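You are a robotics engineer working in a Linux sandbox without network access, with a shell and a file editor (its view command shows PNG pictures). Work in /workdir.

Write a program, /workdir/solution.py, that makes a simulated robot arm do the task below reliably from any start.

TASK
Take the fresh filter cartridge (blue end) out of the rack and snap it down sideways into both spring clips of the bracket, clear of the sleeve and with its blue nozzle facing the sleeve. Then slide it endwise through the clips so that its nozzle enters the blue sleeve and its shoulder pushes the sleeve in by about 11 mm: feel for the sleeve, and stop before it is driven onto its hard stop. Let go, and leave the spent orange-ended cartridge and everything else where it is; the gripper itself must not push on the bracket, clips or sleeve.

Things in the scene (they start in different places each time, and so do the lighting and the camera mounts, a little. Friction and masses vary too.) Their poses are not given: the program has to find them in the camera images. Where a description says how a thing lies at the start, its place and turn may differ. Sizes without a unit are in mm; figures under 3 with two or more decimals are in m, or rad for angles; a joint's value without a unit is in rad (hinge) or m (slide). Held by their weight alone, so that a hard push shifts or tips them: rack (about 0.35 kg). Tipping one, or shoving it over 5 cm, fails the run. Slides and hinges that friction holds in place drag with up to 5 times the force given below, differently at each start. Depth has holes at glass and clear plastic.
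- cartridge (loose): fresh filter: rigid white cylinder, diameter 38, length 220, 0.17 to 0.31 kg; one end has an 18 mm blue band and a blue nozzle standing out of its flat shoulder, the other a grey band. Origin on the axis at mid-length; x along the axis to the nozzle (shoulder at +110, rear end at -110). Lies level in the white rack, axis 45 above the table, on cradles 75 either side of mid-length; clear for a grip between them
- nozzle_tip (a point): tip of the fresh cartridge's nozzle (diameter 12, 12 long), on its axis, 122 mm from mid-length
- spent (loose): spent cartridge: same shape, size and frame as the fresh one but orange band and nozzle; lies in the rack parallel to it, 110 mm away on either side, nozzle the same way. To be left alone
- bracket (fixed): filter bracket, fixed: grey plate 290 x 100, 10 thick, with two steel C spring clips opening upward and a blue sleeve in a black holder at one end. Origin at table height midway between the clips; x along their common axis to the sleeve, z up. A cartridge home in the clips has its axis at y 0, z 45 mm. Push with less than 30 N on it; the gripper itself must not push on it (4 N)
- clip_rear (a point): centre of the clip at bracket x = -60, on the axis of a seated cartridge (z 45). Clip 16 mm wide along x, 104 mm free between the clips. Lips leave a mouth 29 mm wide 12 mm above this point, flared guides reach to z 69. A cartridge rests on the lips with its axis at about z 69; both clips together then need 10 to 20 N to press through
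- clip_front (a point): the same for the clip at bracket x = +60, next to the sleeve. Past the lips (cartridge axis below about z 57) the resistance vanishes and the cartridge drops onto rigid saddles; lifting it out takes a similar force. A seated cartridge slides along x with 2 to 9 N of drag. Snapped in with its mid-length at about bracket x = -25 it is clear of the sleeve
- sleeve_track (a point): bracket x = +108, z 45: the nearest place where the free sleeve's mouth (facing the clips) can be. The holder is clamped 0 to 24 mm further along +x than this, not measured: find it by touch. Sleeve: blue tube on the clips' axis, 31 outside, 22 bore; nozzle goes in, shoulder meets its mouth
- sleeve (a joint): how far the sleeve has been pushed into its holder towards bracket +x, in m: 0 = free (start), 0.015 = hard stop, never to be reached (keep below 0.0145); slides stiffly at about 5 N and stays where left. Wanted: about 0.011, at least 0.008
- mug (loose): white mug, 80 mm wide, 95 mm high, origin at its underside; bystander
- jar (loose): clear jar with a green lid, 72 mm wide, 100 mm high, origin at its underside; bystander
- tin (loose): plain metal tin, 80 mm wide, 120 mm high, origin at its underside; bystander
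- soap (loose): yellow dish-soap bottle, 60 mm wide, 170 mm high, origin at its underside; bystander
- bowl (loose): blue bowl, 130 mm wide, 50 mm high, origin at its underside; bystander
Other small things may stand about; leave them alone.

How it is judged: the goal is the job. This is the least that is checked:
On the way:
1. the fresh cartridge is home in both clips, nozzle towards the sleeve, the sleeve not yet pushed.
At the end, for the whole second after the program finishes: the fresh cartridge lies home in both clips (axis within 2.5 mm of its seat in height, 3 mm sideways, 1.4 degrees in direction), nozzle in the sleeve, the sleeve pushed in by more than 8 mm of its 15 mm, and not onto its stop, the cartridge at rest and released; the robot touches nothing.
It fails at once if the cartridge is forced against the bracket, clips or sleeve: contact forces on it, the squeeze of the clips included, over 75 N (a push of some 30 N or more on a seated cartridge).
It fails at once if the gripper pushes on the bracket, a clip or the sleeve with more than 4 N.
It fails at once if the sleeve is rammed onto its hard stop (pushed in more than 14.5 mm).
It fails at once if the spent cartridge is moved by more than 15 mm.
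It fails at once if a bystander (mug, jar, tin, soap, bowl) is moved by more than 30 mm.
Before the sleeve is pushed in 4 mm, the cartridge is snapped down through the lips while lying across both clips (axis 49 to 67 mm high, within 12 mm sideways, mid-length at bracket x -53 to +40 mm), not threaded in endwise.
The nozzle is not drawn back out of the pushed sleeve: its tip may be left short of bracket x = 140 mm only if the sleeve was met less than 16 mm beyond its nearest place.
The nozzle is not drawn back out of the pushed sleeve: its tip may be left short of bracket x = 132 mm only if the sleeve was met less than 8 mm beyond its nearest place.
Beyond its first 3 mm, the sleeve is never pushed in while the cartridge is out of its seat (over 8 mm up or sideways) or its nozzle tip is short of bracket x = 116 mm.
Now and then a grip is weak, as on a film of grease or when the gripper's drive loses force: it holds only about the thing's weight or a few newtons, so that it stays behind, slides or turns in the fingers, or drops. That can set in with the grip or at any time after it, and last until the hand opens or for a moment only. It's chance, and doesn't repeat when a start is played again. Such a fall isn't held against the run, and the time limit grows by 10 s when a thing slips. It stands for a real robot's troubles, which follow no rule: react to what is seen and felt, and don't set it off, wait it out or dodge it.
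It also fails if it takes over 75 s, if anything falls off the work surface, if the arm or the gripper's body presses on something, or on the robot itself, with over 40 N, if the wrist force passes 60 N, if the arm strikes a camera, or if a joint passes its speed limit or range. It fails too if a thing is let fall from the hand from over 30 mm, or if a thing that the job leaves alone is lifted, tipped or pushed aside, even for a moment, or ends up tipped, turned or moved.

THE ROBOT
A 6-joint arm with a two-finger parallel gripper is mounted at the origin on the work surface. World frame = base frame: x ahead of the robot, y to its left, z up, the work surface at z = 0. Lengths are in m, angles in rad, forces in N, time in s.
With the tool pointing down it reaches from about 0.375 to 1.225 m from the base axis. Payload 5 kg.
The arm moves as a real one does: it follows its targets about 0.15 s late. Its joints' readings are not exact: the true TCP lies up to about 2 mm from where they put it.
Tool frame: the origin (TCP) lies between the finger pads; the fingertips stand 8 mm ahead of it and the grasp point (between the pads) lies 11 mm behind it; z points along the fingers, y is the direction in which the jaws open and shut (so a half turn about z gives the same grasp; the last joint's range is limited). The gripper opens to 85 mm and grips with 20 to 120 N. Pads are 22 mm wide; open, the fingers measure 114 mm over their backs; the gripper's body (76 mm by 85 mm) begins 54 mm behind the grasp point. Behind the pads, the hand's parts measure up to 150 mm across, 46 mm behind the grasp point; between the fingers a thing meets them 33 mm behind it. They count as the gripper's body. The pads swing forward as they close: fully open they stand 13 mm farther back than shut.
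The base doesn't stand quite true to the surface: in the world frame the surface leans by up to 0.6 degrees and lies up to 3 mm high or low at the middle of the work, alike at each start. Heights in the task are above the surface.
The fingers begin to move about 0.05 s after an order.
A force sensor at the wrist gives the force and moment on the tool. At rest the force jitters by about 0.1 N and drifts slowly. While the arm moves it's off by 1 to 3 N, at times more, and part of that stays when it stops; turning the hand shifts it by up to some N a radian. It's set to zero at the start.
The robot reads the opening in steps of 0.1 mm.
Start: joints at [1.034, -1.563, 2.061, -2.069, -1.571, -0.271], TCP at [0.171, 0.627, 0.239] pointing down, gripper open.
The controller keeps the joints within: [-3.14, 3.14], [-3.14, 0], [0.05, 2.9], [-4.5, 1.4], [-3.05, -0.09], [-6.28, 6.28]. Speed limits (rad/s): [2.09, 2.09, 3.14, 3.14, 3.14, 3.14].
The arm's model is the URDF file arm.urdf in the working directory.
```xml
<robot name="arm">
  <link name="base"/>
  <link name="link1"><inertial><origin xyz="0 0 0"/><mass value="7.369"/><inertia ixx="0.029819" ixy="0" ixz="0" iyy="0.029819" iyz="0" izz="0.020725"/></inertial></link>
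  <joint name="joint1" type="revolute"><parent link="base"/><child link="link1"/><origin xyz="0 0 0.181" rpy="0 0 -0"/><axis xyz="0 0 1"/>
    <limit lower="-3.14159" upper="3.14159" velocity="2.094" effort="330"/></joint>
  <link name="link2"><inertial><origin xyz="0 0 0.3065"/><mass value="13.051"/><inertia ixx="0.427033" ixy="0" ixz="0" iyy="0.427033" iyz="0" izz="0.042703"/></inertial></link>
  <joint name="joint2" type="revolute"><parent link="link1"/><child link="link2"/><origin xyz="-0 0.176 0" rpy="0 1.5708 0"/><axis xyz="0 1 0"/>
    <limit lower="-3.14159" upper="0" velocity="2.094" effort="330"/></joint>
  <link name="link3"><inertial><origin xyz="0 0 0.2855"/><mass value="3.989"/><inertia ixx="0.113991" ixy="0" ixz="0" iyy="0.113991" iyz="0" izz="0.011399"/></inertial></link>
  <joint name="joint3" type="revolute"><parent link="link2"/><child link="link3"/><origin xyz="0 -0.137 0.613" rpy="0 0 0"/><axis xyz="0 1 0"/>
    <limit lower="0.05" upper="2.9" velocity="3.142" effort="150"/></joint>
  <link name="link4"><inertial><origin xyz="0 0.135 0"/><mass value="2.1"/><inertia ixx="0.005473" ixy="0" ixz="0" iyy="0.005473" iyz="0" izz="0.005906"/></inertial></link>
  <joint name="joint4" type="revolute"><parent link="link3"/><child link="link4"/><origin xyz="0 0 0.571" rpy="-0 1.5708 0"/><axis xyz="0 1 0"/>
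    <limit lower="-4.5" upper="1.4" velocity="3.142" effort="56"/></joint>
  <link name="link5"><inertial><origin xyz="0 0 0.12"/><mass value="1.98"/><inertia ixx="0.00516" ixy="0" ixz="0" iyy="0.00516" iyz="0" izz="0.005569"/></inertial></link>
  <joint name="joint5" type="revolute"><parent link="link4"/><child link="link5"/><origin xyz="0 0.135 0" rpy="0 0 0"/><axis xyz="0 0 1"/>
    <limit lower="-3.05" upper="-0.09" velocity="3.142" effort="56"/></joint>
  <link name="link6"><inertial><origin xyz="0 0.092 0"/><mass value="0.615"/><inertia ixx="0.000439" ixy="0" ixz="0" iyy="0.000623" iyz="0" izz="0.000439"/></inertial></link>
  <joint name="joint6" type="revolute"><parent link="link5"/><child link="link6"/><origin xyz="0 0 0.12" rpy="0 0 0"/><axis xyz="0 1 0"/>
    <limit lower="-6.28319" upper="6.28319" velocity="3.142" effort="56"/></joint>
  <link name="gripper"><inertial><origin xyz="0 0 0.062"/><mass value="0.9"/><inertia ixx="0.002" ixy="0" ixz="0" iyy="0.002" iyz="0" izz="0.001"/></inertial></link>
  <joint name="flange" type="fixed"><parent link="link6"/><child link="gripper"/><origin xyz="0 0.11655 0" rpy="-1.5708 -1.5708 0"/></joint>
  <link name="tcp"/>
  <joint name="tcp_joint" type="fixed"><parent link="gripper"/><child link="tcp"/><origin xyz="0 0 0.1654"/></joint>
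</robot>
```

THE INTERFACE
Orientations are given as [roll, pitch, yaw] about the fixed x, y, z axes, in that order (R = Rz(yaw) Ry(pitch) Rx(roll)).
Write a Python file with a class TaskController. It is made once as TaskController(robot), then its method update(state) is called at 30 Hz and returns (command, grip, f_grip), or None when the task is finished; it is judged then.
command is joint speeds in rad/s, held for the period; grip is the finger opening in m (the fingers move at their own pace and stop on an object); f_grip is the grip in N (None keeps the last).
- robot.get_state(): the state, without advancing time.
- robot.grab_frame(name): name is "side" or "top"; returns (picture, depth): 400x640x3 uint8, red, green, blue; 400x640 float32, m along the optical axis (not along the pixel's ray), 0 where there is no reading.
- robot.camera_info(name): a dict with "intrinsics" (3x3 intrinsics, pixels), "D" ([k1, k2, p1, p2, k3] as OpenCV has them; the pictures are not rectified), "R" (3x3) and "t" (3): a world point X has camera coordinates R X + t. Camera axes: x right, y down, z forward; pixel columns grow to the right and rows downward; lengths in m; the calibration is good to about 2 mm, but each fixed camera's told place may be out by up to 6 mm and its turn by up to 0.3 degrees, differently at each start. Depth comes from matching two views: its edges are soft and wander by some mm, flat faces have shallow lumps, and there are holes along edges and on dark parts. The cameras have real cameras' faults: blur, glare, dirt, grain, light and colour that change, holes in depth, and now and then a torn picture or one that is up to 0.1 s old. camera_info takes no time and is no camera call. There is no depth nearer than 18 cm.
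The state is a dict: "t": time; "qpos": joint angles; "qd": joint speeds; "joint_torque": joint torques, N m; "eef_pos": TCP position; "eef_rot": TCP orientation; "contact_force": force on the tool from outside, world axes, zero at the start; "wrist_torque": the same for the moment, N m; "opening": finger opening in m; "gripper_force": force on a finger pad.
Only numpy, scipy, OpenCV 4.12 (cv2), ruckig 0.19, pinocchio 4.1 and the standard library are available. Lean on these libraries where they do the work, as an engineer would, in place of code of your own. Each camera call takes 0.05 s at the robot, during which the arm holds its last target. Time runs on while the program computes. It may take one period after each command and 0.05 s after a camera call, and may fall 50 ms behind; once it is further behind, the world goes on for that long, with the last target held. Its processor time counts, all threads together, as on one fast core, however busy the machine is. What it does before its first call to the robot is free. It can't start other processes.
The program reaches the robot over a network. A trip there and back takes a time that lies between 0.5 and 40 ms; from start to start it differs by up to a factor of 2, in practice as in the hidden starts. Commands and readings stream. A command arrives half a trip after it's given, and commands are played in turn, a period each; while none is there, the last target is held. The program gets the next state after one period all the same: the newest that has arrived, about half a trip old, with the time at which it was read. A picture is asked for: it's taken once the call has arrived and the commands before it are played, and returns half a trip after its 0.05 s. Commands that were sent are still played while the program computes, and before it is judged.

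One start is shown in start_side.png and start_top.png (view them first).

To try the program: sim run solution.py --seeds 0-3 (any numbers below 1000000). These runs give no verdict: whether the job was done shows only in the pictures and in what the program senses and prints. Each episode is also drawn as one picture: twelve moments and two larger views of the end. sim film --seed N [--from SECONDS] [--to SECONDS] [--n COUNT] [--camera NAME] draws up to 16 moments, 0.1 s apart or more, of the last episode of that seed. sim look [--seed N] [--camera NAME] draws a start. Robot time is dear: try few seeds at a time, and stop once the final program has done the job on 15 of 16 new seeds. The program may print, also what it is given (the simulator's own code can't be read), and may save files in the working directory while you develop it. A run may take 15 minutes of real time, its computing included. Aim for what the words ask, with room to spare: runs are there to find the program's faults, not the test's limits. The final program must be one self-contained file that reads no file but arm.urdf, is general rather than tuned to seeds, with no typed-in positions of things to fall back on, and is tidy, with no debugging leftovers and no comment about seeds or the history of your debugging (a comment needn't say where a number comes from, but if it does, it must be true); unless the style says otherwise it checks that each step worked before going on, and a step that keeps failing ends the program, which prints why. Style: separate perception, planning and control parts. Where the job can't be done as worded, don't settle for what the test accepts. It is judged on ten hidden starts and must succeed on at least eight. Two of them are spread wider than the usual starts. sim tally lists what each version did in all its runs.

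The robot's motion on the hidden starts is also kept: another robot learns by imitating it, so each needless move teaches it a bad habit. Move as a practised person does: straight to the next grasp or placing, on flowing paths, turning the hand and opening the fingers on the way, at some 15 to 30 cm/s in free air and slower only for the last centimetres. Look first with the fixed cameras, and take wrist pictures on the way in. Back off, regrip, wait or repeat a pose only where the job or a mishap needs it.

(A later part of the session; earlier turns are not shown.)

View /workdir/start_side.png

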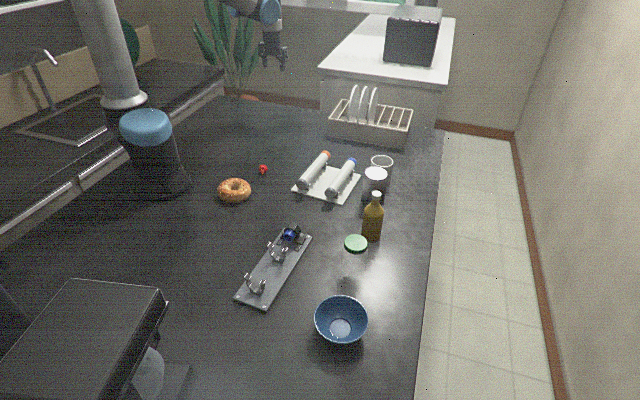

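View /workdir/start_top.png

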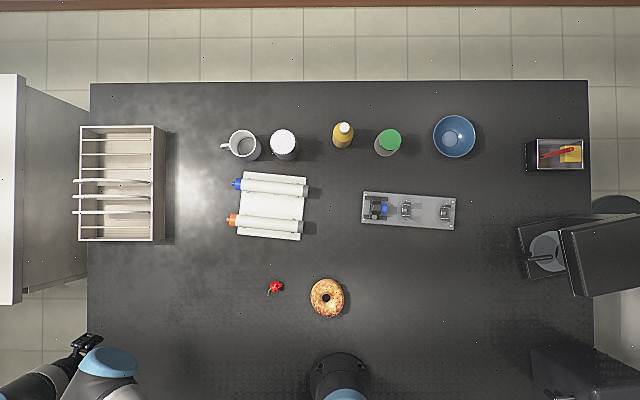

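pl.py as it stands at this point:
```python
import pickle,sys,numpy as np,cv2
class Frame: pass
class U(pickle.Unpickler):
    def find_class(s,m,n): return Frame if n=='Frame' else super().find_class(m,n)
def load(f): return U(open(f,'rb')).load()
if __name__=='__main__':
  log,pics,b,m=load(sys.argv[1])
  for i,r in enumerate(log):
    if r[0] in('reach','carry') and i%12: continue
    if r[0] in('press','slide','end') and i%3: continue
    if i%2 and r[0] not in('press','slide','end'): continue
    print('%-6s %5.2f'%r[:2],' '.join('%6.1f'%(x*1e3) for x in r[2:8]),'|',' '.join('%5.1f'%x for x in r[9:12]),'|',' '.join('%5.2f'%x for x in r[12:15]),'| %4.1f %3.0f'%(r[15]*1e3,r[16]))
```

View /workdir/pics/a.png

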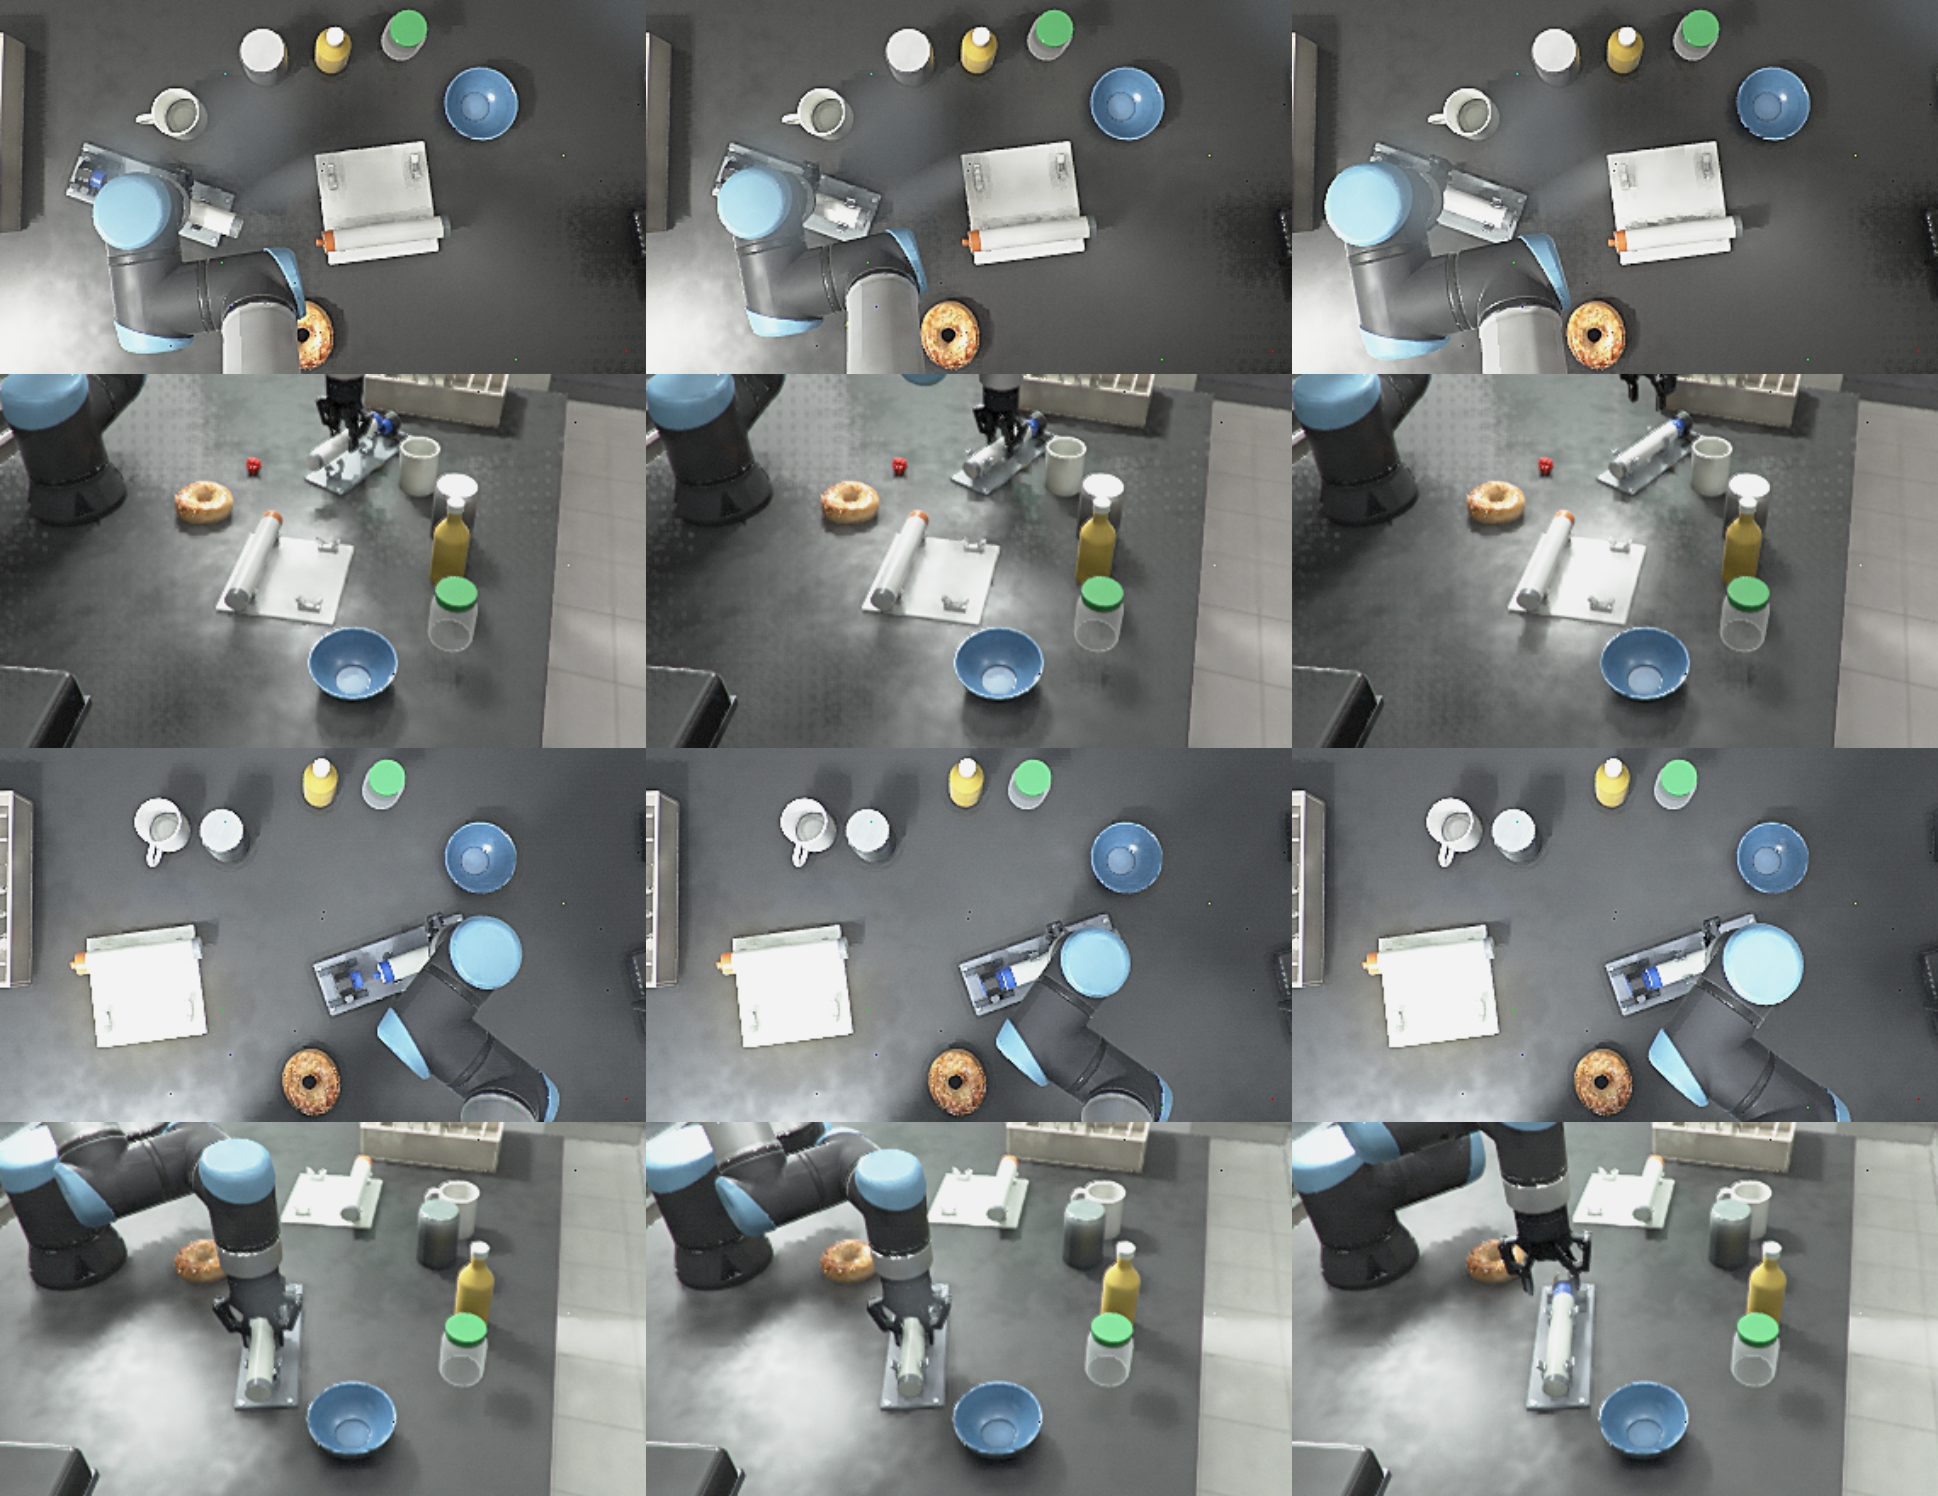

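```bash
cd /workdir; python3 pl.py data/log_4859.pkl | grep -E "centre|grip|press|seated|slide" | awk 'NR<8||NR%2==0'
```

```text
centre  4.04  506.3  -59.8   43.1  506.2  -59.8   43.0 |  -0.1  -0.2   5.6 | -0.14  0.10  0.09 | 37.6  10
centre  4.11  506.3  -59.7   43.1  506.2  -60.0   43.0 |   0.1  -0.3  -0.1 |  0.02 -0.00 -0.01 | 38.7   0
grip    4.17  506.2  -59.7   43.0  506.2  -60.0   43.0 |  -0.0  -0.0  -0.0 |  0.01 -0.00 -0.01 | 38.8   0
grip    4.24  506.2  -59.9   43.0  506.2  -60.0   43.0 |   0.2  -0.2  -0.0 | -0.00  0.01 -0.01 | 38.3   0
grip    4.31  506.2  -60.2   43.2  506.2  -60.0   43.0 |   0.3   3.3   8.5 |  0.87 -0.08  0.01 | 36.3  79
grip    4.38  506.2  -60.2   43.2  506.2  -60.0   43.0 |   0.5   3.2   8.6 |  0.87 -0.08  0.01 | 36.3  79
grip    4.44  506.2  -60.2   43.2  506.2  -60.0   43.0 |   0.3   3.4   8.7 |  0.90 -0.08  0.01 | 36.3  79
grip    4.51  506.2  -60.2   43.2  506.2  -60.0   43.0 |   0.4   3.4   8.6 |  0.90 -0.06  0.00 | 36.3  79
grip    4.64  506.2  -60.2   43.2  506.2  -60.0   43.0 |   0.4   3.5   8.8 |  0.91 -0.08  0.00 | 36.3  79
press   8.82  -25.0   -0.3   81.9  -25.1   -0.4   81.2 |  -0.2   0.2   0.3 |  0.00 -0.00  0.00 | 36.2  80
press   9.02  -25.0   -0.3   80.7  -25.1   -0.4   78.8 |  -0.1   0.0  -0.2 |  0.00  0.00  0.00 | 36.2  80
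press   9.22  -25.0   -0.3   78.4  -25.1   -0.4   76.4 |  -0.1  -0.1   0.2 |  0.00  0.01  0.00 | 36.2  80
press   9.42  -25.0   -0.3   76.0  -25.1   -0.4   74.0 |   0.1   0.0  -0.1 | -0.00  0.01  0.01 | 36.2  80
press   9.62  -25.0   -0.3   73.6  -25.1   -0.4   71.6 |   0.1  -0.0   0.1 | -0.00  0.01  0.00 | 36.2  80
press   9.82  -25.0   -0.3   71.2  -25.1   -0.4   69.2 |  -0.0  -0.5   0.8 | -0.10 -0.06 -0.03 | 36.2  80
press  10.02  -25.3   -0.7   69.2  -25.1   -0.6   66.8 |   0.6  -2.8   7.2 | -0.72 -0.20 -0.20 | 36.2  81
press  10.22  -25.7   -1.2   67.2  -25.1   -0.9   64.4 |   0.0  -1.9  12.7 | -0.37 -0.21 -0.29 | 36.2  81
press  10.42  -25.8   -1.4   64.9  -25.1   -1.0   62.0 |   0.1   0.1  15.4 |  0.12 -0.28 -0.24 | 36.2  81
press  10.62  -25.9   -1.5   62.5  -25.1   -1.0   59.6 |  -0.2   0.0  15.3 |  0.18 -0.31 -0.26 | 36.2  81
press  10.82  -25.8   -1.4   60.0  -25.1   -1.0   57.2 |  -0.2   0.2  13.5 |  0.11 -0.33 -0.26 | 36.2  81
press  11.02  -25.6   -1.3   57.4  -25.1   -1.0   54.8 |  -0.4  -0.5   9.9 | -0.10 -0.30 -0.27 | 36.2  81
press  11.22  -25.4   -1.2   54.8  -25.1   -1.0   52.4 |  -0.3  -1.5   5.5 | -0.34 -0.18 -0.30 | 36.2  80
press  11.42  -25.1   -1.1   52.2  -25.1   -1.2   50.5 |  -0.4  -2.0   0.0 | -0.49  0.02 -0.30 | 36.2  80
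press  11.62  -25.0   -1.2   50.4  -25.1   -1.4   49.7 |  -0.4  -1.4  -2.7 | -0.43  0.14 -0.30 | 36.2  80
press  11.82  -24.9   -1.3   49.4  -25.1   -1.5   48.9 |  -0.6  -1.0  -3.3 | -0.26  0.16 -0.27 | 36.2  80
press  12.02  -24.8   -1.3   48.6  -25.1   -1.5   48.1 |  -0.6  -0.9  -3.8 | -0.23  0.15 -0.27 | 36.2  80
press  12.22  -24.8   -1.3   47.8  -25.1   -1.5   47.3 |  -0.2  -1.0  -3.9 | -0.21  0.11 -0.26 | 36.2  80
press  12.42  -24.8   -1.3   47.0  -25.1   -1.5   46.5 |  -0.5  -0.5  -3.7 | -0.19  0.09 -0.27 | 36.2  80
press  12.62  -24.8   -1.3   46.2  -25.1   -1.5   45.7 |  -0.1  -0.7  -3.3 | -0.16  0.06 -0.25 | 36.2  80
press  12.82  -24.8   -1.4   45.4  -25.1   -1.5   44.9 |   1.8   1.0   2.3 |  0.30 -0.39 -0.35 | 36.2  81
seated 13.02  -25.2   -1.4   45.1  -25.1   -1.4   44.7 |   7.2   7.5  20.4 |  2.03 -1.91 -0.75 | 36.2  83
seated 13.15  -25.2   -1.4   45.0  -25.1   -1.4   44.7 |   8.2   8.6  22.8 |  2.29 -2.11 -0.79 | 36.2  83
seated 13.28  -25.2   -1.4   45.0  -25.1   -1.1   45.3 |   8.1   8.0  22.1 |  2.19 -2.05 -0.79 | 36.2  83
seated 13.42  -25.2   -1.2   45.2  -25.1   -1.0   45.6 |  -0.9  -0.2   0.7 | -0.10  0.31 -0.58 | 36.2  81
seated 13.55  -25.1   -1.1   45.4  -25.1   -1.1   45.3 |  -2.0  -3.0  -4.3 | -0.80  0.56 -0.34 | 36.2  80
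seated 13.68  -25.0   -1.1   45.3  -25.1   -1.2   45.2 |   0.2  -1.1   1.0 | -0.25 -0.00 -0.36 | 36.2  81
seated 13.82  -25.0   -1.2   45.3  -25.1   -1.2   45.3 |   2.5   0.9   6.0 |  0.29 -0.59 -0.44 | 36.2  81
slide  14.02  -24.9   -1.2   45.4  -23.1   -1.2   45.3 |  -3.0  -1.3  -2.5 | -0.34  0.78 -0.34 | 36.2  81
slide  14.22  -23.0   -1.2   45.3  -20.7   -1.3   45.1 |  -3.3  -0.4  -0.6 | -0.09  0.87 -0.38 | 36.2  81
slide  14.42  -20.8   -1.3   45.3  -18.3   -1.2   45.1 |  -3.7   1.1   1.2 |  0.22  1.04 -0.43 | 36.2  81
slide  14.62  -18.4   -1.3   45.3  -15.9   -1.2   45.1 |  -3.7   0.7   1.7 |  0.19  1.06 -0.45 | 36.2  81
slide  14.82  -16.0   -1.2   45.3  -13.5   -1.1   45.0 |  -4.1   0.6   1.7 |  0.14  1.05 -0.44 | 36.2  81
slide  15.02  -13.6   -1.2   45.3  -11.1   -1.1   45.0 |  -4.4   0.6   1.8 |  0.11  1.04 -0.45 | 36.2  81
slide  15.22  -11.2   -1.2   45.2   -8.7   -1.1   45.0 |  -3.8   0.5   1.5 |  0.08  1.04 -0.44 | 36.2  81
slide  15.42   -8.8   -1.2   45.2   -6.3   -1.1   45.0 |  -4.2   0.2   2.0 |  0.10  1.05 -0.46 | 36.2  81
slide  15.62   -6.4   -1.2   45.2   -3.9   -1.0   45.0 |  -4.0   0.4   1.8 |  0.09  1.05 -0.45 | 36.2  81
slide  15.82   -4.0   -1.2   45.2   -1.5   -1.0   45.0 |  -4.0   0.2   1.5 |  0.08  1.06 -0.45 | 36.2  81
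slide  16.02   -1.7   -1.1   45.2    0.9   -1.0   45.0 |  -4.0   0.3   2.1 |  0.08  1.06 -0.45 | 36.2  81
slide  16.22    0.8   -1.1   45.2    3.3   -1.0   45.0 |  -4.2   0.5   1.9 |  0.05  1.05 -0.46 | 36.2  81
slide  16.42    3.2   -1.1   45.2    5.7   -1.0   44.9 |  -3.9   0.1   1.7 |  0.05  1.06 -0.45 | 36.2  81
slide  16.62    5.5   -1.1   45.2    8.1   -0.9   44.9 |  -3.7  -0.0   2.0 |  0.06  1.06 -0.45 | 36.2  81
slide  16.82    7.9   -1.1   45.2   10.5   -0.9   44.9 | -10.2   0.1  -3.3 | -0.07  2.72 -0.38 | 36.2  81
slide  17.02   10.0   -1.1   45.2   12.9   -0.9   44.6 | -10.3   1.3  -1.0 |  0.34  2.74 -0.35 | 36.2  81
slide  17.22   12.1   -1.1   45.1   15.3   -0.8   44.5 | -10.9   2.9   2.1 |  0.75  2.90 -0.39 | 36.2  81
```

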